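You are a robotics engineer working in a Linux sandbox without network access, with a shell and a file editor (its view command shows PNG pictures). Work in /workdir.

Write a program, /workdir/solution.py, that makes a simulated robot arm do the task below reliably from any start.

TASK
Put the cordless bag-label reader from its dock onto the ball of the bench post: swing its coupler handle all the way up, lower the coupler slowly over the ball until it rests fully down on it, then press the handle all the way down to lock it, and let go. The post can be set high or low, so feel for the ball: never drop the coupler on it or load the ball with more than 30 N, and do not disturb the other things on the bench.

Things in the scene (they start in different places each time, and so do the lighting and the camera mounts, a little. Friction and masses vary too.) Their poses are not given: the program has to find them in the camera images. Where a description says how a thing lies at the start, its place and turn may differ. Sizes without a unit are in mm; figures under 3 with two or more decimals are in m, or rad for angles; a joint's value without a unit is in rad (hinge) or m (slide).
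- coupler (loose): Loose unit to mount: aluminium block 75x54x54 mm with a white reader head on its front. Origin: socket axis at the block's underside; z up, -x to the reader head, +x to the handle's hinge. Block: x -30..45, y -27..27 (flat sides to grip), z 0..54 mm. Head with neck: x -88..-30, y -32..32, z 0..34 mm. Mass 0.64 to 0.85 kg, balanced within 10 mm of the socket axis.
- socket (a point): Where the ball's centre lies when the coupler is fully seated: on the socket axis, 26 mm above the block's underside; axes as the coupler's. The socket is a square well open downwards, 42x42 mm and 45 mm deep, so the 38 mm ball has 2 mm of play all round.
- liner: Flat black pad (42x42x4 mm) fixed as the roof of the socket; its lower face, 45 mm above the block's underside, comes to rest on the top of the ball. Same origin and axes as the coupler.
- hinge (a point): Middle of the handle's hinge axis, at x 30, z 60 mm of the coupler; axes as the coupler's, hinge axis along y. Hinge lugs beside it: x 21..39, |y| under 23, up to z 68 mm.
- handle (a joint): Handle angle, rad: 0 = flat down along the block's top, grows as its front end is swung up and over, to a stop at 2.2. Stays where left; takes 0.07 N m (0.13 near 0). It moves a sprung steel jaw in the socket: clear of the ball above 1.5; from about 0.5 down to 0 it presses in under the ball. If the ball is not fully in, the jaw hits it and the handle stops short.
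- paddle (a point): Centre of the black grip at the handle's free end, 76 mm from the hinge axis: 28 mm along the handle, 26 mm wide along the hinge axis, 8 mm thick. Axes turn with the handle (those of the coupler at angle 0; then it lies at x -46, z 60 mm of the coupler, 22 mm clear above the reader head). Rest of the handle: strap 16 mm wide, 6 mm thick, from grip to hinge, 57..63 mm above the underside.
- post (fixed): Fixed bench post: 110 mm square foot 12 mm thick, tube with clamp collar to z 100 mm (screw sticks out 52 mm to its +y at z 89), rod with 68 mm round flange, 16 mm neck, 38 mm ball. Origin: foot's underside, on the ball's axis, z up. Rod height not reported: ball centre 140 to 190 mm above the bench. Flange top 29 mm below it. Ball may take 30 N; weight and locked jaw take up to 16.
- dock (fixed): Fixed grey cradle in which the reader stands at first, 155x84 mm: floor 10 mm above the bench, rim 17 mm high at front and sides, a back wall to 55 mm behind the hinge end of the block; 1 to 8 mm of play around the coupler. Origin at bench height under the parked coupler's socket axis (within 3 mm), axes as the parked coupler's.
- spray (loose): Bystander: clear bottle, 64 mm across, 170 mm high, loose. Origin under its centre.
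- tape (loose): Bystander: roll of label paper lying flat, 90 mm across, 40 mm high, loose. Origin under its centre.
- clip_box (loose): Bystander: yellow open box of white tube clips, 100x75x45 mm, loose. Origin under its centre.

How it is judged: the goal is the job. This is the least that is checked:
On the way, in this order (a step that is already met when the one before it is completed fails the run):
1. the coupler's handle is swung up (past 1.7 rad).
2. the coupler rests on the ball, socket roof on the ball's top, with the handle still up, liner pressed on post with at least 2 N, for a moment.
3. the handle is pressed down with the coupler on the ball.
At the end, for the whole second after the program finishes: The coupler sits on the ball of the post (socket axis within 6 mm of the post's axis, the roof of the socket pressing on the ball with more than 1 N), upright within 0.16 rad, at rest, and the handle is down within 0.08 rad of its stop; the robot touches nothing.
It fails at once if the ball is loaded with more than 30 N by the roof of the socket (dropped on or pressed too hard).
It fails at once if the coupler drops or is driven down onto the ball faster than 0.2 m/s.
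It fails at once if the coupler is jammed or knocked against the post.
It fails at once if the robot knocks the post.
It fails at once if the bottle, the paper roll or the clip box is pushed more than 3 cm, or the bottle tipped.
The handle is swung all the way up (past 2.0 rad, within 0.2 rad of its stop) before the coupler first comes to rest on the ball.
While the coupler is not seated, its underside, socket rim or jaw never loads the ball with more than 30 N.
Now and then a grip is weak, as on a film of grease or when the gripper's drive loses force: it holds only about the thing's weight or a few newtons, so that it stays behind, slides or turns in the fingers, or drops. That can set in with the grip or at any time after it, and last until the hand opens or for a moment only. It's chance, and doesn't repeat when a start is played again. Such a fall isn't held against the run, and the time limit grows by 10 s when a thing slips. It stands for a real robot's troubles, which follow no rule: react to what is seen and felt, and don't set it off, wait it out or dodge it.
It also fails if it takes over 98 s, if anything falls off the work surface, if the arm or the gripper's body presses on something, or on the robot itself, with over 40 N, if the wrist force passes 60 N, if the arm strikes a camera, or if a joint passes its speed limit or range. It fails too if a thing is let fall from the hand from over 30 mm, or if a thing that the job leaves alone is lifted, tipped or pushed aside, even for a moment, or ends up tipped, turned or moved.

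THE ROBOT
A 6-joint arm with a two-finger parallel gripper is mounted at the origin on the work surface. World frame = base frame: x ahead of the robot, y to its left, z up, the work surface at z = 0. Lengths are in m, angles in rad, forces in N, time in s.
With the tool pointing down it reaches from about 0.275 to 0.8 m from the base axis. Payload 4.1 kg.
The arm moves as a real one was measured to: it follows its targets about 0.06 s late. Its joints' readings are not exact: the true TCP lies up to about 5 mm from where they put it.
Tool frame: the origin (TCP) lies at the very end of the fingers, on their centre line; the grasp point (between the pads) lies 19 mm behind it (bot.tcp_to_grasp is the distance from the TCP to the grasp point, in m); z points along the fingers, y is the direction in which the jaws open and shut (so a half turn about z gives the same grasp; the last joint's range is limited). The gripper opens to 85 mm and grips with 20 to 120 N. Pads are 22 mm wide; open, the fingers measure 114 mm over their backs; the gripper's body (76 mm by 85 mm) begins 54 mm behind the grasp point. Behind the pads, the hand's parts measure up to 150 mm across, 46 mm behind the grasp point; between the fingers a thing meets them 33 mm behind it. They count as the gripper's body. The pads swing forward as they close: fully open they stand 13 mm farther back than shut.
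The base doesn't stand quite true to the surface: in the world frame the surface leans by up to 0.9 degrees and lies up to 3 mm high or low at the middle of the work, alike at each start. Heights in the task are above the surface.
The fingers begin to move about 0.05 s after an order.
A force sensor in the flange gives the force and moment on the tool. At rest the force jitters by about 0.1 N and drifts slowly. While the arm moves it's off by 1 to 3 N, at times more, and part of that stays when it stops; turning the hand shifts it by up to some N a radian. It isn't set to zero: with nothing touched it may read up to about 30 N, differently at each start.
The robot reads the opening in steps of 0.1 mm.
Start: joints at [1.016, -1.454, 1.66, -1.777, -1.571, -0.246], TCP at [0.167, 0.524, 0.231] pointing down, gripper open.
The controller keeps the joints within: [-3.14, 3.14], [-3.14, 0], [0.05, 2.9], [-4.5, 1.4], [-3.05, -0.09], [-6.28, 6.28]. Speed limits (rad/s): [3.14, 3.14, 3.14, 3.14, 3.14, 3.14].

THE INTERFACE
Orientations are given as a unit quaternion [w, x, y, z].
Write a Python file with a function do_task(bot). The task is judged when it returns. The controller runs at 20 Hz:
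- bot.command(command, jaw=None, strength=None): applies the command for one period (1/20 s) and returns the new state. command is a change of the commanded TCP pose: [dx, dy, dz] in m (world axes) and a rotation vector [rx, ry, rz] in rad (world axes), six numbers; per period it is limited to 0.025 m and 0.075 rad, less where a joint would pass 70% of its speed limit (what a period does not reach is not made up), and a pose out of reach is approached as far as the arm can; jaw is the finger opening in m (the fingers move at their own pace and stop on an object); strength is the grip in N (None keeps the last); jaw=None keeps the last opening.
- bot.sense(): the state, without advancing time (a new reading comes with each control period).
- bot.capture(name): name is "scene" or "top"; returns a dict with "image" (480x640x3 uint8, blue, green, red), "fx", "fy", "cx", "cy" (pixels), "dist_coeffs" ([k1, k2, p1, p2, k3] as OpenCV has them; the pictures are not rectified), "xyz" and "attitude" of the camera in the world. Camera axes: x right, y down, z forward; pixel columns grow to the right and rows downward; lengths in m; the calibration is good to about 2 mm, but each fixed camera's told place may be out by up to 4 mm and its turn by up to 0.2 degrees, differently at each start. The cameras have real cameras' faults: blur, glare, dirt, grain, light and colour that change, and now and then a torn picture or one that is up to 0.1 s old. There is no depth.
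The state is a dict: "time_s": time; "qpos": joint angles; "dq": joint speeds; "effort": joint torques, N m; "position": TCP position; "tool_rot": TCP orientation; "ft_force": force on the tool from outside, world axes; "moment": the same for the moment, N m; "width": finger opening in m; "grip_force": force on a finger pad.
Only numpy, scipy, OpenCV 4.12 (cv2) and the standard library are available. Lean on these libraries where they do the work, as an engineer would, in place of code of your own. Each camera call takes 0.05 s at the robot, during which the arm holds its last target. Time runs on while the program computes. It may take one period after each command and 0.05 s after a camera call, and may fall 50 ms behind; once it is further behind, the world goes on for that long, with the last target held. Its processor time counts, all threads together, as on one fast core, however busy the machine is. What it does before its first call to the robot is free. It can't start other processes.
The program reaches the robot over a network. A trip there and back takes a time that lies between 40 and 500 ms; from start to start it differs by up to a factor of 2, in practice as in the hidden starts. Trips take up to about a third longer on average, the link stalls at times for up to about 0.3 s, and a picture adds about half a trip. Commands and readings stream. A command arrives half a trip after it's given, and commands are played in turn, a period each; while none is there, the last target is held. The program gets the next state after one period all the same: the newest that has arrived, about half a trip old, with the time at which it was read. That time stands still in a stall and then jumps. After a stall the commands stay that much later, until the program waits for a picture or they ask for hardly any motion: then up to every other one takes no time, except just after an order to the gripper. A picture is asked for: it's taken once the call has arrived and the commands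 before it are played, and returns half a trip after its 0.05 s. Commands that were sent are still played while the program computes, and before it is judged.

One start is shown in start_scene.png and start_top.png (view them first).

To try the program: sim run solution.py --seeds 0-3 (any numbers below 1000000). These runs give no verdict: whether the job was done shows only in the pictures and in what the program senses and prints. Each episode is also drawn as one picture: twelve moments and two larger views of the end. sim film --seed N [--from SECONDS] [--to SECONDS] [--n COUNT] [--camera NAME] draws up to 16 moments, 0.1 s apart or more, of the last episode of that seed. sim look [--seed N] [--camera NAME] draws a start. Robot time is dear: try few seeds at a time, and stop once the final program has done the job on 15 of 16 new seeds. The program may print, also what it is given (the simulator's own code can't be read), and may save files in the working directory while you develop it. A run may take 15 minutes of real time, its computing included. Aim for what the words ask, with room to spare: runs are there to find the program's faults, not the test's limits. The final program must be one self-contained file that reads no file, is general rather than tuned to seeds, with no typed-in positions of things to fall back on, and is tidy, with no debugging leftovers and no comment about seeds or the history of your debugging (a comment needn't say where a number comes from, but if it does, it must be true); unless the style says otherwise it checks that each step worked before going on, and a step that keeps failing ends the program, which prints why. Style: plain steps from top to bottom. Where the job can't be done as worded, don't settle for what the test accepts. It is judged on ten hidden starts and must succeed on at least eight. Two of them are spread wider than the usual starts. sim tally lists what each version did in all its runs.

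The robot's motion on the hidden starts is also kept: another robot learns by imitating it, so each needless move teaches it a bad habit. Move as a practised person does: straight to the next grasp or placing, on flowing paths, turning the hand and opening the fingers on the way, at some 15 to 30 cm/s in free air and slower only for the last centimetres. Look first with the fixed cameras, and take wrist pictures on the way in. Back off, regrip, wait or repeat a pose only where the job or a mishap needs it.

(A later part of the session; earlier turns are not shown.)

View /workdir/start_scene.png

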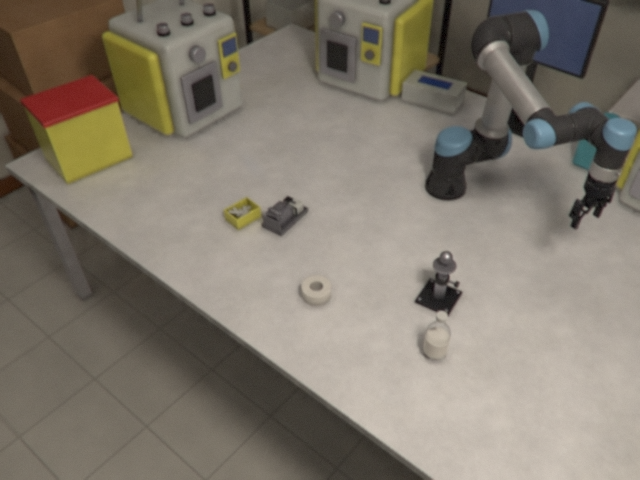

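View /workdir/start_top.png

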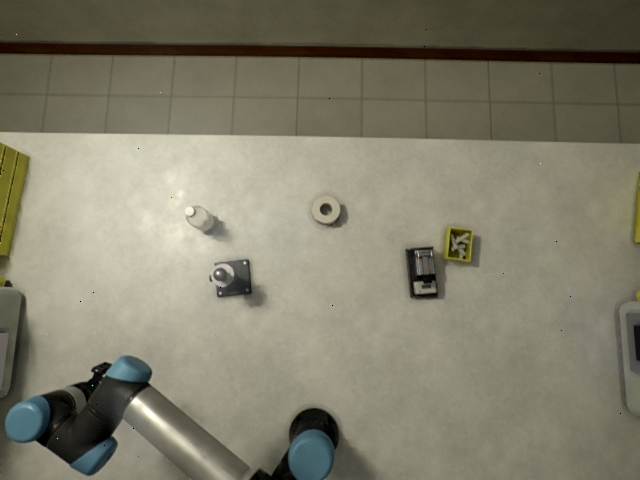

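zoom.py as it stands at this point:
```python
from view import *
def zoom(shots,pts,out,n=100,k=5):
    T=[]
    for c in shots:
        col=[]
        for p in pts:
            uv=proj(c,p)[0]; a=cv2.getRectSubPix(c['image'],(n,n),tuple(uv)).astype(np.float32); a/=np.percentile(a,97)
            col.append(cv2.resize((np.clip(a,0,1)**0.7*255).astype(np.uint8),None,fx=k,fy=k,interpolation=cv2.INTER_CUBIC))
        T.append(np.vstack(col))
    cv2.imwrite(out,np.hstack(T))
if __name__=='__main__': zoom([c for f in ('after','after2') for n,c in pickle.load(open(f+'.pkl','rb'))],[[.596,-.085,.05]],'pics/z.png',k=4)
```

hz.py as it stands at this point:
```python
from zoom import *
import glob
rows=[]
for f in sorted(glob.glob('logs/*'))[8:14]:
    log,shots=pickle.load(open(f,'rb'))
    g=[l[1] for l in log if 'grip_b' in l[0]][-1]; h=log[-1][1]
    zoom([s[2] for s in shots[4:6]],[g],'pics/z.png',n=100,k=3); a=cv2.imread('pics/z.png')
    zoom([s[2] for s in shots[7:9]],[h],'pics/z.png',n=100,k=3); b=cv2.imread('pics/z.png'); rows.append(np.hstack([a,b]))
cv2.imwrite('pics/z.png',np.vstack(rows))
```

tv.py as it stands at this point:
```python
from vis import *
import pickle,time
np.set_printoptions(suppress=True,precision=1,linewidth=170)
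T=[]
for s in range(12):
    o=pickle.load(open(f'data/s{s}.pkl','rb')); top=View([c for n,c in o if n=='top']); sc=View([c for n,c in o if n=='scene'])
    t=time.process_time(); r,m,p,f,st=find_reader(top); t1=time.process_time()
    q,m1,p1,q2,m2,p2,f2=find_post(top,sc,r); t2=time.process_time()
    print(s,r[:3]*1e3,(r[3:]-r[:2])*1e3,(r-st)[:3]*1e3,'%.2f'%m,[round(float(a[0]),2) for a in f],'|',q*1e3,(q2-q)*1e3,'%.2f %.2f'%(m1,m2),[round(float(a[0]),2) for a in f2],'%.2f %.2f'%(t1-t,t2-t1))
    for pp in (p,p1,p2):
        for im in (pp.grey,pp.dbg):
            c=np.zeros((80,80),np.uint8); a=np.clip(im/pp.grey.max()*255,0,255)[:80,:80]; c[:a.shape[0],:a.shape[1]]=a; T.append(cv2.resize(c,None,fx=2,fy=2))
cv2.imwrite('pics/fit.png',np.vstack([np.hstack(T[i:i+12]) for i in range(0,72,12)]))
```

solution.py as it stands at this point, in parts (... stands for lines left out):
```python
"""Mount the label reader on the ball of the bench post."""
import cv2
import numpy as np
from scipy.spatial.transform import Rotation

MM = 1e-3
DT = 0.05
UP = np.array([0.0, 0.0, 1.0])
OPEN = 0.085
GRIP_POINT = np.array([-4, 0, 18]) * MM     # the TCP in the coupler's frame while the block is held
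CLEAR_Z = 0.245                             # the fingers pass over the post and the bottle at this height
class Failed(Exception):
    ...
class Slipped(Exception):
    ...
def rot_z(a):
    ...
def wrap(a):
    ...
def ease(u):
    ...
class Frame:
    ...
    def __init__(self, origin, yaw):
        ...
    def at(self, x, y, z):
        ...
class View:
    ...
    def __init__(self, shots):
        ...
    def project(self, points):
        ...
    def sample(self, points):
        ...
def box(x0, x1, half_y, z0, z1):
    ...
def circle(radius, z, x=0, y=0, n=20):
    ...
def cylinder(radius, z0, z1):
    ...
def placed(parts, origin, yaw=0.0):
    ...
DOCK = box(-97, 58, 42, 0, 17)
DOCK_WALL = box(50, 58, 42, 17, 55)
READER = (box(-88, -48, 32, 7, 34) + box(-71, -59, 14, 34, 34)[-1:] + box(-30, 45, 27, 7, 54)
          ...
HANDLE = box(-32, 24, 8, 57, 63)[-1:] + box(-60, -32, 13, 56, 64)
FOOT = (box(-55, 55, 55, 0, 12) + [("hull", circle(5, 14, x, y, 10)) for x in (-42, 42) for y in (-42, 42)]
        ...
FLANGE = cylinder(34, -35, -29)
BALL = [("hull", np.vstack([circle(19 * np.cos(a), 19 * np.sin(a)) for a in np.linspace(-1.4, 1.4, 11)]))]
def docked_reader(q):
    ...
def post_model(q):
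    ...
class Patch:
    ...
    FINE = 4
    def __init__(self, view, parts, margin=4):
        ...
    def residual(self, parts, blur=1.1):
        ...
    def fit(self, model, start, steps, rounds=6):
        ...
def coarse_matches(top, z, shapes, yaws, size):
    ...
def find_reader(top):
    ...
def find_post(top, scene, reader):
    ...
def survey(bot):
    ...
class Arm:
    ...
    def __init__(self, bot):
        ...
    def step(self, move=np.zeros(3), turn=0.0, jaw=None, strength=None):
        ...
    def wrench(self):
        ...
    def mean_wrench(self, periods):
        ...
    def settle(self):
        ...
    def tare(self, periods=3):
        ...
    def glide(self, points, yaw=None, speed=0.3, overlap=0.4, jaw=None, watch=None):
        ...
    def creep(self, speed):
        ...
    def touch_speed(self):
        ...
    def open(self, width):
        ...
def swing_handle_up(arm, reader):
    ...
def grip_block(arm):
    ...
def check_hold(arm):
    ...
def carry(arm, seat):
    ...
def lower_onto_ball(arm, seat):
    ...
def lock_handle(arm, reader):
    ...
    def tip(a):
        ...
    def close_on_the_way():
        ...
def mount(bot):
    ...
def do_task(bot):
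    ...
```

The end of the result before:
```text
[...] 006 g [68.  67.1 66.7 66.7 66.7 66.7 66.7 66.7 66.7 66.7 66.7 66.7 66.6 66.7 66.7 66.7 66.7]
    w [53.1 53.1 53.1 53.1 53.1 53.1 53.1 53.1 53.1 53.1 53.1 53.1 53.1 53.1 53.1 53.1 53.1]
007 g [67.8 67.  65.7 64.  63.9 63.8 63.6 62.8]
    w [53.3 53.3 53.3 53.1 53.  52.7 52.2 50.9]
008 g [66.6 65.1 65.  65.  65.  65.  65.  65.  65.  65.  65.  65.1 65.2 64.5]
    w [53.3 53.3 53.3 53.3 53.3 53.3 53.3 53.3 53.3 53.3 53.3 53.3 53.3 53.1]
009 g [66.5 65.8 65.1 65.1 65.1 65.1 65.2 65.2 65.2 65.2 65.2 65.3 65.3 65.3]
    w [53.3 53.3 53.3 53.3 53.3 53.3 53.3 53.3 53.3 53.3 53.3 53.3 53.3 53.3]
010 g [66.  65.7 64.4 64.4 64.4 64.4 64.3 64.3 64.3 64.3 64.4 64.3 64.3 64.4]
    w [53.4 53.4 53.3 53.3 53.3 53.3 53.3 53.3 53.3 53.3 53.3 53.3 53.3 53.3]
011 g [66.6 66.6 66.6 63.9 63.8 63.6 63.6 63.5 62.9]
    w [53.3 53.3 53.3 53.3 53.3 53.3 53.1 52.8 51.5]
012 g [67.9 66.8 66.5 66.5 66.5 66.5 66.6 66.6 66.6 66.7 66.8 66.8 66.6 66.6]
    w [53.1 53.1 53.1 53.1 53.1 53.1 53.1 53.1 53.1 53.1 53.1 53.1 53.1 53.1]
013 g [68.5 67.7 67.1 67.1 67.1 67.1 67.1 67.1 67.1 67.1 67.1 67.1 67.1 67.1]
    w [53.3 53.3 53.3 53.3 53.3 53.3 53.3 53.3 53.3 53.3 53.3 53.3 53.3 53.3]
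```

```bash
cd /workdir; cat > inj.py <<'E'
def _inject(s,c,jaw,strength):
    key=int(abs(s.shots[0][2]['xyz'][0])*1e6)%1000
    if key not in PLAN: return c,jaw,strength
    phase,k,dur,w=PLAN[key]
    if not hasattr(s,'n'): s.n=None; s.done=False
    if s.n is None and s.log and phase in s.log[-1][0]: s.n=0
    if s.n is None or s.done: return c,jaw,strength
    s.n+=1
    if s.n>k and s.jaw>0.06: s.done=True; return c,jaw,strength
    if k<=s.n<k+dur: return c,w,strength
    if s.n==k+dur: s.done=True; return c,s.jaw,strength
    return c,jaw,strength
E
(cat v1.py wrap.py inj.py; echo "PLAN={760:('carry',16,999,.0545),451:('carry',28,999,.0545),720:('carry',38,999,.0545),679:('lower',8,999,.0545)}") > x.py; sim run x.py --seeds 0-3 | grep -v drawn
cat > hz.py <<'E'
from zoom import *
import glob
rows=[]
for f in sorted(glob.glob('logs/*'))[int(sys.argv[1]):]:
    log,shots=pickle.load(open(f,'rb'))
    g=[l[1] for l in log if 'carry' in l[0] or 'lower' in l[0]][-1]*[1,1,0]
    zoom([s[2] for s in shots[-2:]],[g],'pics/z.png',n=150,k=3); rows.append(cv2.imread('pics/z.png'))
if len(rows)%2: rows.append(rows[0]*0)
cv2.imwrite('pics/z.png',np.vstack([np.hstack(rows[i:i+2]) for i in range(0,len(rows),2)]))
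E
python3 hz.py 14
```

View /workdir/pics/z.png

```text
seed 0: ran (18.55 s, 0.26 s of it while the program computed)
  peaks (forces smoothed over 0.04 s; joint_speed as a share of its limit): {'wrist_N': 11.3, 'joint_speed': 0.27}
  printed:
    seen [ 0.5602 -0.2309  0.2506  0.5628 -0.2361] [0.5728 0.1202 0.9004 0.1691] [-0.0081  0.0002 -0.0036 -0.0206]
    up True [ 1.04225932 -4.07201041  0.        ]
    grip 0.053279999999999994 68.26192617416382
    Stopped: Slipped()
    END 14.6
    /workdir/logs/016_679.pkl
seed 1: ran (15.51 s, 0.24 s of it while the program computed)
  peaks (forces smoothed over 0.04 s; joint_speed as a share of its limit): {'wrist_N': 14.55, 'joint_speed': 0.27}
  printed:
    seen [0.5483 0.1419 6.1307 0.5519 0.1403] [ 0.6009 -0.1567  0.9542  0.2031] [ 0.0093 -0.0025 -0.0073 -0.0247]
    up True [-1.14096276 -7.42413924  0.        ]
    grip 0.053132 67.64983892440796
    Stopped: Slipped()
    END 10.8
    /workdir/logs/014_760.pkl
seed 2: ran (17.57 s, 0.53 s of it while the program computed)
  peaks (forces smoothed over 0.04 s; joint_speed as a share of its limit): {'wrist_N': 12.07, 'joint_speed': 0.26}
  printed:
    seen [ 0.4997 -0.0642  6.128   0.5018 -0.0675] [0.6123 0.1975 1.0106 0.1786] [ 0.0013  0.0103  0.0002 -0.0077]
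    up True [-1.18345824 -7.56702631  0.        ]
    grip 0.053279999999999994 66.59048438072205
    Stopped: Slipped()
    END 12.7
    /workdir/logs/017_451.pkl
seed 3: ran (16.96 s, 0.23 s of it while the program computed)
  peaks (forces smoothed over 0.04 s; joint_speed as a share of its limit): {'wrist_N': 16.15, 'joint_speed': 0.37}
  printed:
    seen [0.4771 0.0594 5.8941 0.4725 0.0592] [ 0.6224 -0.2645  0.1635  0.1682] [0.0049 0.0034 0.006  0.0046]
    up True [-0.55767258 -1.36011076  0.        ]
    grip 0.053279999999999994 65.71072697639465
    Stopped: Slipped()
    END 11.8
    /workdir/logs/015_720.pkl
4 run
```

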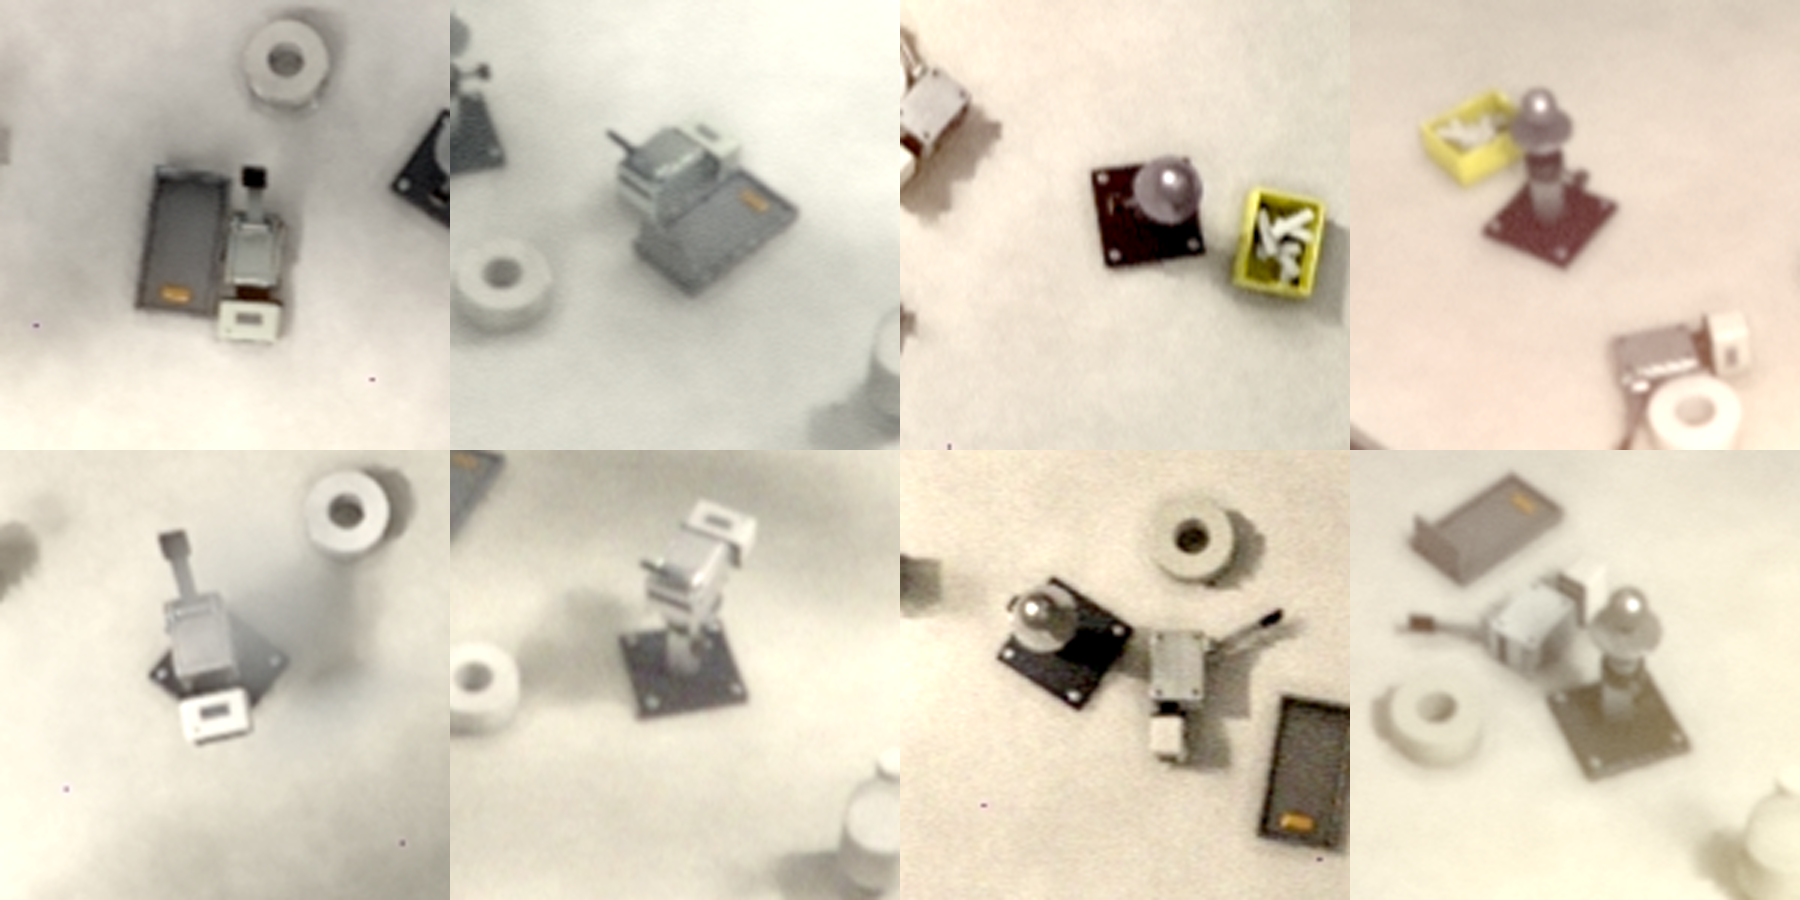

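```bash
cd /workdir; cat > solution.py <<'E'
"""Mount the label reader on the ball of the bench post.

The fixed cameras give the places of the reader and the ball to within some millimetres; touch does the rest.
The hand points straight down throughout. The steps are strung together in mount(), at the end.
"""
from dataclasses import dataclass

import cv2
import numpy as np
from scipy.spatial.transform import Rotation

MM = 1e-3
DT = 0.05
UP = np.array([0.0, 0.0, 1.0])
OPEN = 85 * MM
CLEAR_Z = 0.245         # at this height the fingers pass over the post and the bottle
DOCK_FLOOR = 10 * MM
SOCKET_Z = 26 * MM      # the seated ball's centre above the block's underside
GRIP = (-4, 0, 18)      # the TCP in the reader's frame while the block is held, mm
HANDLE_STOP = 2.2
TRIES = 5


class Mishap(Exception):
    """A step went wrong, and the reader has to be looked for before going on."""


class Failed(Exception):
    """The job cannot be finished."""


def rot_z(a):
    return np.array([[np.cos(a), -np.sin(a), 0], [np.sin(a), np.cos(a), 0], [0, 0, 1]])


def ease(u):
    u = np.clip(u, 0, 1)
    return u * u * (3 - 2 * u)


def flat_distance(a, b):
    return np.hypot(a[0] - b[0], a[1] - b[1])


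@dataclass
class Reader:
    """Where the reader is believed to stand, and its handle's angle."""
    origin: np.ndarray
    yaw: float
    handle: float
    on_ball: bool = False

    def at(self, x, y, z):
        """The world position of a point given in mm in the reader's frame."""
        return self.origin + rot_z(self.yaw) @ [x, y, z] * MM


# ---------------------------------------------------------------- models of the things (sizes in mm)
# A model is a list of convex parts, drawn in order: ("face", corners) or ("hull", points).

def box(x0, x1, half_y, z0, z1):
    """The four sides and the top of a box, each anticlockwise from outside."""
    ring = [(x0, -half_y), (x1, -half_y), (x1, half_y), (x0, half_y)]
    sides = [[(*a, z0), (*b, z0), (*b, z1), (*a, z1)] for a, b in zip(ring, ring[1:] + ring[:1])]
    return [("face", np.array(face) * MM) for face in sides + [[(*a, z1) for a in ring]]]


def solid(parts):
    return [("hull", np.vstack([points for _, points in parts]))]


def disc(radius, z, x=0, y=0):
    a = np.linspace(0, 2 * np.pi, 20, endpoint=False)
    return [("hull", np.stack([x + radius * np.cos(a), y + radius * np.sin(a), z + 0 * a], 1) * MM)]


def cylinder(radius, z0, z1):
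    return solid(disc(radius, z0) + disc(radius, z1))


def placed(parts, origin, turn=np.eye(3)):
    return [(kind, points @ turn.T + origin) for kind, points in parts]


DOCK = box(-97, 58, 42, 0, 17) + box(50, 58, 42, 17, 55)
BODY = (box(-48, -30, 20, 7, 30)[-1:] + box(-88, -48, 32, 7, 34) + box(-71, -59, 14, 34, 34)[-1:]
        + box(-30, 45, 27, 7, 54) + box(21, 39, 23, 54, 68))
HANDLE = solid(box(-62, -6, 8, -3, 3)) + solid(box(-90, -62, 13, -4, 4))
FOOT = (box(-55, 55, 55, 0, 12) + [disc(5, 14, x, y)[0] for x in (-42, 42) for y in (-42, 42)]
        + cylinder(15, 12, 78) + cylinder(20, 78, 100) + disc(20, 100))
FLANGE_AND_BALL = (cylinder(34, -35, -29) + disc(34, -29)
                   + solid([disc(19 * np.cos(a), 19 * np.sin(a))[0] for a in np.linspace(-1.4, 1.4, 11)]))

# Spots on the reader's top as (x, y, z, grey): white head, its window, dark neck, metal block.
SPOTS = np.array([(-81, y, 34, 1.0) for y in (-24, 0, 24)] + [(x, y, 34, 1.0) for x in (-67, -55) for y in (-24, 24)]
                 + [(-65, y, 34, 0.35) for y in (-7, 7)] + [(-39, y, 34, 0.1) for y in (-12, -4, 4, 12)]
                 + [(x, y, 54, 0.65) for x in (-20, 10) for y in (-17, 17)])


def reader_model(origin, yaw, handle):
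    swing = Rotation.from_rotvec([0, handle, 0]).as_matrix()
    return placed(BODY + placed(HANDLE, np.array([30, 0, 60]) * MM, swing), origin, rot_z(yaw))


def dock_model(x, y, yaw):
    return placed(DOCK, [x, y, 0], rot_z(yaw))


def post_model(x, y, yaw, height):
    rod = cylinder(10, 100, height / MM - 33)
    return placed(FOOT + rod, [x, y, 0], rot_z(yaw)) + placed(FLANGE_AND_BALL, [x, y, height])


# ---------------------------------------------------------------- seeing

class View:
    """The median of three pictures from one camera, with its calibration."""

    def __init__(self, bot, name):
        shots = [bot.capture(name) for _ in range(3)]
        self.camera = shots[0]
        self.axes = Rotation.from_quat(np.roll(self.camera["attitude"], -1)).as_matrix()
        greys = [cv2.cvtColor(shot["image"], cv2.COLOR_BGR2GRAY).astype(np.float32) for shot in shots]
        a, b, c = [grey / grey.mean() for grey in greys]
        median = np.maximum(np.minimum(a, b), np.minimum(np.maximum(a, b), c))
        self.grey = cv2.GaussianBlur(median, (0, 0), 0.6)

    def project(self, points):
        """Like cv2.projectPoints, which spends too long on its Jacobians for whole grids of points."""
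        c = self.camera
        p = (points - c["xyz"]) @ self.axes
        x, y = p[..., 0] / p[..., 2], p[..., 1] / p[..., 2]
        k1, k2, p1, p2, k3 = c["dist_coeffs"]
        r2 = x * x + y * y
        k = 1 + r2 * (k1 + r2 * (k2 + r2 * k3))
        u = x * k + 2 * p1 * x * y + p2 * (r2 + 2 * x * x)
        v = y * k + p1 * (r2 + 2 * y * y) + 2 * p2 * x * y
        return np.stack([u * c["fx"] + c["cx"], v * c["fy"] + c["cy"]], -1)

    def sample(self, points):
        """The greys at a two-dimensional array of world points."""
        uv = self.project(points).astype(np.float32)
        return cv2.remap(self.grey, uv, None, cv2.INTER_LINEAR, borderMode=cv2.BORDER_REPLICATE)


class Patch:
    """A window of a view, compared with drawings of a model whose parts take whichever greys fit best."""
    FINE = 4    # drawing cells per pixel, each way

    def __init__(self, view, parts, margin=5):
        uv = view.project(np.vstack([points for _, points in parts]))
        self.view = view
        self.corner = np.clip(uv.min(0).astype(int) - margin, 0, [620, 460])
        far = np.clip(uv.max(0).astype(int) + margin + 2, self.corner + 10, [640, 480])
        self.grey = view.grey[self.corner[1]:far[1], self.corner[0]:far[0]]
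        h, w = self.grey.shape
        v, u = np.mgrid[:h, :w]
        self.pixel = np.kron(v * w + u, np.ones((self.FINE, self.FINE), int))
        self.ramps = np.stack([u.ravel() / w - 0.5, v.ravel() / h - 0.5], 1)

    def residual(self, parts, weight=1.0):
        uv = self.view.project(np.vstack([points for _, points in parts])) - self.corner
        uv = np.round(((uv + 0.5) * self.FINE - 0.5) * 16).astype(np.int32)
        outlines = np.split(uv, np.cumsum([len(points) for _, points in parts]))
        labels, count = np.zeros(self.pixel.shape, np.uint8), 1
        for (kind, _), outline in zip(parts, outlines):
            if kind == "hull" or cv2.contourArea(outline, oriented=True) < 0:
                cv2.fillConvexPoly(labels, cv2.convexHull(outline), count, shift=4)
                count += 1
        cover = np.bincount((self.pixel * count + labels).ravel(), minlength=self.grey.size * count)
        cover = cover.reshape(*self.grey.shape, count).astype(np.float32) / self.FINE ** 2
        cover = cv2.GaussianBlur(cover, (0, 0), 1.1).reshape(-1, count)
        basis = np.hstack([cover, cover[:, :1] * self.ramps]) * np.reshape(weight, (-1, 1))
        seen = self.grey.ravel() * weight
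        greys = np.linalg.solve(basis.T @ basis + 0.05 * np.eye(count + 2), basis.T @ seen + 0.02 * seen.mean())
        return (seen - basis @ greys) / self.grey.std()

    def best(self, model, values):
        """The value of a model's one parameter that fits best."""
        return min(values, key=lambda value: self.residual(model(value)).std())

    def fit(self, model, start, steps):
        """Refine the model's parameters by a few Gauss-Newton steps, discounting glare and shadows."""
        q = np.array(start, float)
        for _ in range(7):
            weight = 1 / np.hypot(1, self.residual(model(*q)) / 0.25)
            slopes = [self.residual(model(*q + d), weight) - self.residual(model(*q - d), weight)
                      for d in np.diag(steps)]
            move = np.linalg.lstsq(np.transpose(slopes) / 2, -self.residual(model(*q), weight), rcond=None)[0]
            q += np.clip(move, -3, 3) * steps
            if np.abs(move).max() < 0.15:
                break
        return q


def match_pattern(top, z, rectangles, yaws):
    """The three best (score, x, y, yaw), in the arm's reach, for a flat pattern of grey rectangles at height z."""
    step, half = 5 * MM, 18
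    x, y = np.meshgrid(np.arange(0.15, 0.92, step), np.arange(-0.66, 0.66, step))
    bench = np.log(top.sample(np.stack([x, y, np.full_like(x, z)], -1)) + 0.1)
    u, v = np.meshgrid(*[np.arange(-half, half + 1) * step / MM] * 2)
    scores = []
    for yaw in yaws:
        a, b = u * np.cos(yaw) + v * np.sin(yaw), v * np.cos(yaw) - u * np.sin(yaw)
        pattern = np.ones(u.shape)
        for x0, x1, half_y, grey in rectangles:
            depth = np.minimum(np.minimum(a - x0, x1 - a), half_y - np.abs(b))
            pattern += (grey - pattern) * np.clip(depth / 7 + 0.5, 0, 1)
        scores.append(cv2.matchTemplate(bench, pattern.astype(np.float32), cv2.TM_CCOEFF_NORMED))
    x, y = x[half:-half, half:-half].ravel(), y[half:-half, half:-half].ravel()
    scores = np.reshape(scores, (len(yaws), -1))
    best = scores.max(0) * (np.hypot(x, y) > 0.3) * (np.hypot(x, y) < 0.82)
    found = []
    for _ in range(3):
        i = best.argmax()
        found.append((best[i], x[i], y[i], yaws[scores[:, i].argmax()]))
        best[np.hypot(x - x[i], y - y[i]) < 0.1] = 0
    return found


def likeness(top, origins, yaw, handle=None):
    """How well the greys at the reader's spots (and at its paddle, if the angle is given) agree, for each origin."""
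    spots = SPOTS
    if handle is not None:
        paddle = [(30 - r * np.cos(handle), y, 60 + r * np.sin(handle), 0.1) for r in (71, 81) for y in (-6, 6)]
        spots = np.vstack([SPOTS, paddle])
    seen = top.sample(np.reshape(origins, (-1, 1, 3)) + spots[:, :3] * MM @ rot_z(yaw).T)
    seen = seen - seen.mean(1, keepdims=True)
    wanted = spots[:, 3] - spots[:, 3].mean()
    return seen @ wanted / np.linalg.norm(wanted) / np.hypot(np.linalg.norm(seen, axis=1), 0.05 * top.grey.mean())


def find_docked_reader(top):
    """The reader's (x, y, yaw) and the dock's (x, y, yaw)."""
    def model(x, y, yaw, dock_x, dock_y):
        return dock_model(dock_x, dock_y, yaw) + reader_model([x, y, DOCK_FLOOR], yaw, 0)

    pattern = [(-77, 78, 42, 0), (-68, -28, 32, 1), (-10, 65, 27, 0.7), (-51, -12, 13, 0.1)]
    for _, x, y, yaw in match_pattern(top, 0.045, pattern, np.arange(-np.pi, np.pi, np.pi / 24)):
        x, y = x + 20 * MM * np.cos(yaw), y + 20 * MM * np.sin(yaw)
        start = [x, y, yaw, x, y]
        q = Patch(top, model(*start), 4).fit(model, start, [MM, MM, 0.02, MM, MM])
        if likeness(top, [*q[:2], DOCK_FLOOR], q[2])[0] > 0.7:
            return q[:3], q[[3, 4, 2]]
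    raise Failed("the reader is not to be seen in its dock")


def find_post(top, scene, dock):
    """The post's (x, y, yaw, ball height), and the shift that mixes in the scene camera's idea of its place."""
    matches = match_pattern(top, 0.012, [(-55, 55, 55, 0), (-25, 25, 25, 0.35)], np.arange(0, np.pi / 2, np.pi / 24))
    steps = [1.5 * MM, 1.5 * MM, 0.03]
    for score, *start in matches:
        if score < 0.5 or flat_distance(start, dock) < 0.1:
            continue
        patch = Patch(top, post_model(*start, 0.165))
        above = patch.fit(post_model, [*start, 0.165], steps + [8 * MM])[:3]
        patch = Patch(scene, post_model(*above, 0.19), 6)
        height = patch.best(lambda h: post_model(*above, h), np.arange(0.135, 0.2, 5 * MM))
        aslant = patch.fit(post_model, [*above, height], steps + [2 * MM])
        if flat_distance(above, aslant) < 0.025 and 0.125 < aslant[3] < 0.205:
            return np.append(above, np.clip(aslant[3], 0.14, 0.19)), np.append(0.2 * (aslant[:2] - above[:2]), 0)
    raise Failed("the post is not to be seen")


class Bench:
    """What the cameras know. Their positions plus `shift` are the arm's."""

    def __init__(self, bot):
        self.bot = bot
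        top, scene = View(bot, "top"), View(bot, "scene")
        self.parked, self.dock = find_docked_reader(top)
        self.post, self.shift = find_post(top, scene, self.dock)

    def ball(self):
        return self.post[[0, 1, 3]] + self.shift

    def parked_reader(self):
        return Reader(np.append(self.parked[:2], DOCK_FLOOR) + self.shift, self.parked[2], 0.0)

    def find_reader_again(self, near):
        """Look for the upright reader on the ball, in the dock, and on the bench around `near`."""
        top = View(self.bot, "top")
        scenery = dock_model(*self.dock) + post_model(*self.post)
        places = [(self.post, self.post[3] - SOCKET_Z, 0.012, None), (self.dock, DOCK_FLOOR, 0.012, None),
                  (near, 0.0, 0.25, HANDLE_STOP)]
        for centre, z, reach, handle in places:
            span = np.arange(-reach, reach + MM, 6 * MM)
            origins = np.stack(np.meshgrid(centre[0] + span, centre[1] + span, z), -1).reshape(-1, 3)
            yaws = np.arange(-np.pi, np.pi, np.pi / 24)
            scores = np.array([likeness(top, origins, yaw, handle) for yaw in yaws])
            i, j = np.unravel_index(scores.argmax(), scores.shape)

            def model(x, y, yaw, angle):
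                return scenery + reader_model([x, y, z], yaw, angle)

            patch = Patch(top, reader_model(origins[j], yaws[i], HANDLE_STOP))
            start = [*origins[j, :2], yaws[i]]
            angle = patch.best(lambda a: model(*start, a), np.linspace(0, HANDLE_STOP, 15))
            x, y, yaw, angle = patch.fit(model, [*start, angle], [MM, MM, 0.02, 0.03])
            if likeness(top, [x, y, z], yaw, angle)[0] > 0.8:
                on_ball = z > DOCK_FLOOR
                origin = self.ball() - SOCKET_Z * UP if on_ball else np.array([x, y, z]) + self.shift
                return Reader(origin, yaw, float(np.clip(angle, 0, HANDLE_STOP)), on_ball)
        raise Failed("the reader is not to be seen standing upright")


#MOVING
E
cat > tv.py <<'E'
import solution as S, pickle, glob, time, numpy as np, sys
np.set_printoptions(suppress=True,precision=1,linewidth=170)
class B:
    def __init__(s,shots): s.sh=shots; s.i={'top':0,'scene':0}
    def capture(s,n):
        L=[c for m,c in s.sh if m==n]; s.i[n]+=1; return L[(s.i[n]-1)%len(L)]
if __name__=='__main__':
  truth={0:140.4,1:180.2,2:173.5,3:169.6,4:179,5:191,7:163.9}
  for k in range(12):
    t=time.process_time(); b=S.Bench(B(pickle.load(open(f'data/s{k}.pkl','rb')))); t=time.process_time()-t
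    top=S.View(b.bot,'top')
    print(k,b.parked*1e3,b.post*1e3,b.shift*5e3,'%.2f'%S.likeness(top,[*b.parked[:2],.01],b.parked[2])[0],'%.2fs'%t, round(b.post[3]*1e3-truth[k],1) if k in truth else '')
  for f in sorted(glob.glob('logs/*'))[:18]:
    log,sh=pickle.load(open(f,'rb')); n=int(f[5:8]); b=S.Bench(B([(s[0],s[2]) for s in sh[:4]]))
    b.bot=B([(s[0],s[2]) for s in (sh[4:7] if 8<=n<14 else sh[-2:])]); near=[l[1] for l in log if 'carry' in l[0]][-1]
    lk=S.likeness; out=[]
    def spy(top,o,yaw,h=None):
        r=lk(top,o,yaw,h)
        if len(r)==1: out.append(round(float(r[0]),2))
        return r
    S.likeness=spy; t=time.process_time()
    try: r=b.find_reader_again(near); r=(r.on_ball,r.origin*1e3,round(r.yaw,2),round(r.handle,2),((r.origin-b.parked_reader().origin)@S.rot_z(r.yaw)*1e3))
    except S.Failed as e: r=e
    S.likeness=lk; print(n,out,r,'%.2fs'%(time.process_time()-t))
E
export OMP_NUM_THREADS=1 OPENBLAS_NUM_THREADS=1; python3 tv.py
```

```text
0 [ 560.  -230.7  250.9] [572.7 120.2 900.2 149.1] [-7.9  0.2  0. ] 0.96 0.91s 8.7
1 [ 547.9  141.8 -154.1] [ 600.7 -156.6  954.8  178.6] [ 9.2 -2.6  0. ] 0.98 0.87s -1.6
2 [ 499.7  -64.2 -154.7] [ 612.7  198.  1008.9  169. ] [0.6 9.1 0. ] 0.93 0.82s -4.5
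3 [ 476.9   59.4 -389. ] [ 622.3 -264.4  161.1  173.1] [5.  3.4 0. ] 0.91 0.77s 3.5
4 [595.1 -84.5 -76.8] [ 537.   287.4 1247.1  179.6] [-2.1  1.3  0. ] 0.99 0.75s 0.6
5 [ 627.1   89.2 -675.1] [ 498.4 -267.4 1040.8  190. ] [ 2.5 -3.3  0. ] 0.98 0.83s -1.0
6 [ 551.7 -190.    81.8] [540.8 178.8 256.3 184.2] [ 5.7 -0.1  0. ] 0.99 0.85s 
7 [ 560.8  147.2 -163.7] [ 461.9 -107.6 1058.5  162.7] [-3.9  4.3  0. ] 0.92 0.67s -1.2
8 [ 497.  -244.1 -553.3] [502.3 219.7 526.  147.1] [5.1 0.7 0. ] 0.98 0.81s 
9 [561.  191.4 424.3] [ 650.2 -220.8 1471.8  180.5] [-2.4  7.5  0. ] 0.97 0.81s 
10 [ 472.8 -273.4  448.8] [619.7 100.4 769.8 174.5] [4.6 4.2 0. ] 0.95 0.75s 
11 [ 505.1 -208.6 -800.2] [603.9 168.4 648.6 155.1] [ 1.6 -3.1  0. ] 0.99 0.69s 
0 [0.99] (np.True_, array([536.5, 287.7, 153.8]), np.float64(-0.08), 0.03, array([-88.1, 366. , 143.8])) 0.38s
1 [1.0] (np.True_, array([ 499.1, -268. ,  164. ]), np.float64(-0.73), 0.09, array([ 141.5, -351.6,  154. ])) 0.50s
2 [0.99] (np.True_, array([ 602.6, -157.2,  152.3]), np.float64(-0.17), 0.07, array([ 102.3, -285.3,  142.3])) 0.44s
3 [0.97] (np.True_, array([ 623.3, -263.8,  146.6]), np.float64(-0.41), 0.05, array([ 261.2, -240.2,  136.6])) 0.40s
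4 [0.93] (np.True_, array([612.7, 199.9, 142.7]), np.float64(-0.22), 0.0, array([ 53.2, 280.5, 132.7])) 0.43s
5 [0.98] (np.True_, array([571.4, 120.4, 122.7]), np.float64(0.16), 0.06, array([ 69.5, 344.3, 112.7])) 0.41s
6 [0.98] (np.True_, array([ 461.2, -106.6,  136.5]), np.float64(-1.04), 0.0, array([ 169.3, -214.3,  126.5])) 0.50s
7 [0.88] (np.True_, array([541.9, 178.7, 158.3]), np.float64(-0.12), 0.0, array([-54.6, 364.8, 148.3])) 0.30s
8 [0.58, 0.97] (False, array([560.8, 192.3,  10. ]), np.float64(0.43), 2.13, array([-0.4, -0.6,  0. ])) 0.46s
9 [0.79, 0.93] (False, array([ 505.6, -208.2,   10. ]), np.float64(-0.79), 2.13, array([-0.5,  0.7,  0. ])) 0.55s
10 [0.82] (np.True_, array([620.7, 101.2, 148.5]), np.float64(2.26), 0.91, array([ 196.1, -350.6,  138.5])) 0.31s
11 [0.91] (np.True_, array([503.3, 219.9, 121. ]), np.float64(2.63), 0.0, array([ 223.2, -406.6,  111. ])) 0.48s
12 [0.87] (np.True_, array([ 602.6, -157.2,  152.3]), np.float64(-1.08), 0.08, array([288.1, -94. , 142.3])) 0.49s
13 [0.9] (np.True_, array([571.4, 120.4, 122.7]), np.float64(-1.16), 0.0, array([-317. ,  151.3,  112.7])) 0.39s
14 [0.86] (np.True_, array([ 602.6, -157.2,  152.3]), np.float64(-1.07), 0.08, array([286.8, -98. , 142.3])) 0.46s
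15 [0.85] (np.True_, array([ 623.3, -263.8,  146.6]), np.float64(-1.62), 0.0, array([316. , 161.5, 136.6])) 0.26s
16 [0.99] (np.True_, array([571.4, 120.4, 122.7]), np.float64(0.19), 2.2, array([ 79.4, 342.2, 112.7])) 0.28s
17 [0.44, 0.87] (False, array([496.3, -72.6,  10. ]), np.float64(-2.59), 0.07, array([8.4, 7. , 0. ])) 0.59s
```

```bash
cd /workdir; python3 - <<'E'
s=open('solution.py').read()
s=s.replace("""            if likeness(top, [x, y, z], yaw, angle)[0] > 0.8:
                on_ball = z > DOCK_FLOOR""","""            misfit = patch.residual(model(x, y, yaw, angle)).std()
            print('   ',round(z,3),round(float(likeness(top, [x, y, z], yaw, angle)[0]),2),round(misfit,2),round(misfit/patch.residual(scenery).std(),2),round(angle,2))
            if likeness(top, [x, y, z], yaw, angle)[0] > 0.8 and misfit < 0.6 * patch.residual(scenery).std():
                on_ball = bool(z > DOCK_FLOOR)""")
open('solution.py','w').write(s)
E
python3 tv.py | tail -n +13 | cut -c1-120
```

```text
    0.154 0.99 0.33 0.46 0.03
0 [0.99, 0.99] (True, array([536.5, 287.7, 153.8]), np.float64(-0.08), 0.03, array([-88.1, 366. , 143.8])) 0.37s
    0.164 1.0 0.45 0.65 0.09
    0.01 -0.02 0.21 0.56 2.18
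    0.0 0.82 0.53 0.8 2.16
1 [1.0, 1.0, -0.02, -0.02, 0.82, 0.82] the reader is not to be seen standing upright 2.32s
    0.152 0.99 0.34 0.46 0.07
2 [0.99, 0.99] (True, array([ 602.6, -157.2,  152.3]), np.float64(-0.17), 0.07, array([ 102.3, -285.3,  142.3])) 0.46s
    0.147 0.97 0.43 0.65 0.05
    0.01 0.88 0.29 0.84 0.16
    0.0 0.56 0.45 0.81 1.56
3 [0.97, 0.97, 0.88, 0.88, 0.56, 0.56] the reader is not to be seen standing upright 1.84s
    0.143 0.93 0.28 0.63 -0.33
    0.01 0.87 0.38 0.94 0.34
    0.0 0.65 0.39 0.88 0.28
4 [0.93, 0.93, 0.87, 0.87, 0.65, 0.65] the reader is not to be seen standing upright 2.56s
    0.123 0.98 0.34 0.53 0.06
5 [0.98, 0.98] (True, array([571.4, 120.4, 122.7]), np.float64(0.16), 0.06, array([ 69.5, 344.3, 112.7])) 0.37s
    0.137 0.98 0.34 0.95 -0.07
    0.01 0.87 0.24 0.96 0.25
    0.0 0.83 0.3 0.93 -0.18
6 [0.98, 0.98, 0.87, 0.87, 0.83, 0.83] the reader is not to be seen standing upright 2.39s
    0.158 0.88 0.33 1.15 -0.25
    0.01 0.77 0.58 0.9 0.46
    0.0 0.88 0.5 0.71 2.27
7 [0.88, 0.88, 0.77, 0.77, 0.88, 0.88] the reader is not to be seen standing upright 2.72s
    0.155 0.58 0.34 0.97 1.86
    0.01 0.97 0.4 0.51 2.13
8 [0.58, 0.58, 0.97, 0.97] (False, array([560.8, 192.3,  10. ]), np.float64(0.43), 2.13, array([-0.4, -0.6,  0. ])) 0.62
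    0.129 0.79 0.38 0.98 0.87
    0.01 0.93 0.46 0.56 2.13
9 [0.79, 0.79, 0.93, 0.93] (False, array([ 505.6, -208.2,   10. ]), np.float64(-0.79), 2.13, array([-0.5,  0.7,  0. ])) 
    0.148 0.82 0.27 0.93 0.91
    0.01 0.94 0.35 0.41 2.14
10 [0.82, 0.82, 0.94, 0.94] (False, array([ 471.3, -275.9,   10. ]), np.float64(0.46), 2.14, array([-3.6, -1.9,  0. ])) 
    0.121 0.91 0.36 1.02 -0.21
    0.01 0.97 0.41 0.53 2.14
11 [0.91, 0.91, 0.97, 0.97] (False, array([ 499.1, -242.9,   10. ]), np.float64(-0.56), 2.14, array([0.4, 1.4, 0. ])) 0.
    0.152 0.87 0.32 1.14 0.08
    0.01 0.99 0.33 0.44 2.16
12 [0.87, 0.87, 0.99, 0.99] (False, array([553.2, 140.7,  10. ]), np.float64(-0.15), 2.16, array([ 3.5, -0. ,  0. ])) 0.
    0.123 0.9 0.32 0.95 -0.19
    0.01 0.94 0.29 0.35 2.14
13 [0.9, 0.9, 0.94, 0.94] (False, array([ 556.7, -230.6,   10. ]), np.float64(0.24), 2.14, array([-1.6,  0.5,  0. ])) 0.
    0.152 0.86 0.33 1.1 0.08
    0.01 0.87 0.43 0.93 0.77
    0.0 0.99 0.42 0.59 2.1
14 [0.86, 0.86, 0.87, 0.87, 0.99, 0.99] (False, array([513.9,  63.2,   0. ]), np.float64(-0.09), 2.1, array([-28.4, -81.
    0.147 0.85 0.46 1.24 -0.18
    0.01 0.88 0.29 0.84 0.15
    0.0 0.88 0.68 0.85 2.1
15 [0.85, 0.85, 0.88, 0.88, 0.88, 0.88] the reader is not to be seen standing upright 2.40s
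    0.123 0.99 0.29 0.38 2.26
16 [0.99, 0.99] (True, array([571.4, 120.4, 122.7]), np.float64(0.19), 2.2, array([ 79.4, 342.2, 112.7])) 0.33s
    0.143 0.44 0.33 0.91 1.29
    0.01 0.87 0.41 0.95 0.07
    0.0 0.83 0.43 0.74 0.95
17 [0.44, 0.44, 0.87, 0.87, 0.83, 0.83] the reader is not to be seen standing upright 2.51s
```

```bash
cd /workdir; python3 - <<'E'
s=open('solution.py').read()
a=s.index('SPOTS = np.array'); b=s.index('\n\n\ndef reader_model')
s=s[:a]+'''SPOTS = np.array([(-81, y, 34, 1.0) for y in range(-27, 28, 9)]
                 + [(x, y, 34, 1.0) for x in (-72, -63, -54) for y in (-26, -21, 21, 26)]
                 + [(-65, y, 34, 0.4) for y in (-8, -3, 3, 8)]
                 + [(x, y, 34, 0.1) for x in (-42, -38) for y in (-14, -7, 0, 7, 14)]
                 + [(x, y, 54, 0.65) for x in (-23, -5, 13) for y in (-20, 0, 20)])'''+s[b:]
a=s.index('        top = View(self.bot, "top")\n        scenery'); b=s.index('#MOVING')
s=s[:a]+'''        top = View(self.bot, "top")
        scenery = dock_model(*self.dock) + post_model(*self.post)
        places = [(self.dock, DOCK_FLOOR, 0.012, None), (self.post, self.post[3] - SOCKET_Z, 0.012, None),
                  (near, 0.0, 0.24, HANDLE_STOP)]
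        for centre, z, reach, handle in places:
            span = np.arange(-reach, reach + MM, 6 * MM)
            origins = np.stack(np.meshgrid(centre[0] + span, centre[1] + span, z), -1).reshape(-1, 3)
            yaws = np.arange(-np.pi, np.pi, np.pi / 20)
            scores = np.array([likeness(top, origins, yaw, handle) for yaw in yaws])
            i, j = np.unravel_index(scores.argmax(), scores.shape)

            def model(x, y, yaw, angle):
                return scenery + reader_model([x, y, z], yaw, angle)

            patch = Patch(top, reader_model(origins[j], yaws[i], HANDLE_STOP))
            start = [*origins[j, :2], yaws[i]]
            angle = patch.best(lambda a: model(*start, a), np.linspace(0, HANDLE_STOP, 15))
            x, y, yaw, angle = patch.fit(model, [*start, angle], [MM, MM, 0.02, 0.03])
            print('   ',round(z,3),scores.max().round(2),round(float(likeness(top, [x, y, z], yaw, angle)[0]),2),round(angle,2))
            if likeness(top, [x, y, z], yaw, angle)[0] > 0.87:
                on_ball = bool(z > DOCK_FLOOR)
                origin = self.ball() - SOCKET_Z * UP if on_ball else np.array([x, y, z]) + self.shift
                return Reader(origin, yaw, float(np.clip(angle, 0, HANDLE_STOP)), on_ball)
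        raise Failed("the reader is not to be seen standing upright")


'''+s[b:]
open('solution.py','w').write(s)
E
python3 tv.py | cut -c1-130
```

```text
0 [ 560.  -230.7  250.9] [572.7 120.2 900.2 149.1] [-7.9  0.2  0. ] 0.95 0.87s 8.7
1 [ 547.9  141.8 -154.1] [ 600.7 -156.6  954.8  178.6] [ 9.2 -2.6  0. ] 0.99 0.88s -1.6
2 [ 499.7  -64.2 -154.7] [ 612.7  198.  1008.9  169. ] [0.6 9.1 0. ] 0.94 0.83s -4.5
3 [ 476.9   59.4 -389. ] [ 622.3 -264.4  161.1  173.1] [5.  3.4 0. ] 0.89 0.78s 3.5
4 [595.1 -84.5 -76.8] [ 537.   287.4 1247.1  179.6] [-2.1  1.3  0. ] 0.99 0.79s 0.6
5 [ 627.1   89.2 -675.1] [ 498.4 -267.4 1040.8  190. ] [ 2.5 -3.3  0. ] 0.98 0.91s -1.0
6 [ 551.7 -190.    81.8] [540.8 178.8 256.3 184.2] [ 5.7 -0.1  0. ] 0.99 0.90s 
7 [ 560.8  147.2 -163.7] [ 461.9 -107.6 1058.5  162.7] [-3.9  4.3  0. ] 0.94 0.75s -1.2
8 [ 497.  -244.1 -553.3] [502.3 219.7 526.  147.1] [5.1 0.7 0. ] 0.98 0.79s 
9 [561.  191.4 424.3] [ 650.2 -220.8 1471.8  180.5] [-2.4  7.5  0. ] 0.95 0.83s 
10 [ 472.8 -273.4  448.8] [619.7 100.4 769.8 174.5] [4.6 4.2 0. ] 0.93 0.77s 
11 [ 505.1 -208.6 -800.2] [603.9 168.4 648.6 155.1] [ 1.6 -3.1  0. ] 0.97 0.72s 
    0.01 0.85 0.87 0.82
0 [0.87, 0.87] (False, array([598. , -80.4,  10. ]), np.float64(3.05), 0.82, array([-3. , -4.1,  0. ])) 0.32s
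    0.01 0.81 0.3 2.18
    0.164 0.99 1.0 0.09
1 [0.3, 0.3, 1.0, 1.0] (True, array([ 499.1, -268. ,  164. ]), np.float64(-0.73), 0.09, array([ 141.5, -351.6,  154. ])) 0.93s
    0.01 0.86 0.86 -0.32
    0.152 0.99 0.99 0.11
2 [0.86, 0.86, 0.99, 0.99] (True, array([ 602.6, -157.2,  152.3]), np.float64(-0.16), 0.11, array([  99.9, -286.1,  142.3])) 0.78s
    0.01 0.88 0.87 0.15
3 [0.87, 0.87] (False, array([477.9,  52.8,  10. ]), np.float64(1.83), 0.15, array([-6.9,  1.9,  0. ])) 0.37s
    0.01 0.86 0.87 0.11
    0.143 0.91 0.92 -0.38
4 [0.87, 0.87, 0.92, 0.92] (True, array([612.7, 199.9, 142.7]), np.float64(-0.25), 0.0, array([ 43.8, 282.2, 132.7])) 0.85s
    0.01 0.85 0.87 0.78
    0.123 0.97 0.98 0.08
5 [0.87, 0.87, 0.98, 0.98] (True, array([571.4, 120.4, 122.7]), np.float64(0.16), 0.08, array([ 69.7, 344.3, 112.7])) 0.76s
    0.01 0.88 0.87 0.25
    0.137 0.92 0.91 0.04
6 [0.87, 0.87, 0.91, 0.91] (True, array([ 461.2, -106.6,  136.5]), np.float64(-1.24), 0.04, array([ 209.5, -175.3,  126.5])) 0.85s
    0.01 0.78 0.77 -0.32
    0.158 0.87 0.89 -0.28
7 [0.77, 0.77, 0.89, 0.89] (True, array([541.9, 178.7, 158.3]), np.float64(-0.14), 0.0, array([-61. , 363.7, 148.3])) 0.84s
    0.01 0.97 0.96 2.13
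8 [0.96, 0.96] (False, array([560.6, 192.9,  10. ]), np.float64(0.44), 2.13, array([-0.3,  0.1,  0. ])) 0.43s
    0.01 0.93 0.94 2.13
9 [0.94, 0.94] (False, array([ 505.6, -208.2,   10. ]), np.float64(-0.79), 2.13, array([-0.5,  0.7,  0. ])) 0.34s
    0.01 0.91 0.93 2.14
10 [0.93, 0.93] (False, array([ 471. , -275.4,   10. ]), np.float64(0.47), 2.14, array([-3.6, -1.3,  0. ])) 0.35s
    0.01 0.93 0.96 2.14
11 [0.96, 0.96] (False, array([ 498.9, -242.9,   10. ]), np.float64(-0.56), 2.14, array([0.2, 1.3, 0. ])) 0.44s
    0.01 0.98 0.99 2.16
12 [0.99, 0.99] (False, array([553.2, 140.5,  10. ]), np.float64(-0.16), 2.16, array([ 3.5, -0.2,  0. ])) 0.22s
    0.01 0.93 0.93 2.14
13 [0.93, 0.93] (False, array([ 556.6, -230.1,   10. ]), np.float64(0.25), 2.14, array([-1.6,  1. ,  0. ])) 0.41s
    0.01 0.85 0.87 0.77
    0.152 0.86 0.89 -0.17
14 [0.87, 0.87, 0.89, 0.89] (True, array([ 602.6, -157.2,  152.3]), np.float64(1.28), 0.0, array([-270.4, -136.9,  142.3])) 0.77s
    0.01 0.89 0.88 0.06
15 [0.88, 0.88] (False, array([477.4,  52.8,  10. ]), np.float64(1.85), 0.06, array([-6.8,  2.5,  0. ])) 0.37s
    0.01 0.85 0.86 0.77
    0.123 0.99 0.99 2.25
16 [0.86, 0.86, 0.99, 0.99] (True, array([571.4, 120.4, 122.7]), np.float64(0.19), 2.2, array([ 79.4, 342.2, 112.7])) 0.67s
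    0.01 0.86 0.86 0.08
    0.143 0.78 0.66 0.82
    0.0 0.91 0.89 0.92
17 [0.86, 0.86, 0.66, 0.66, 0.89, 0.89] (False, array([510.2,  23.8,   0. ]), np.float64(-1.25), 0.92, array([-78.2,  37.5, -10. ]
```

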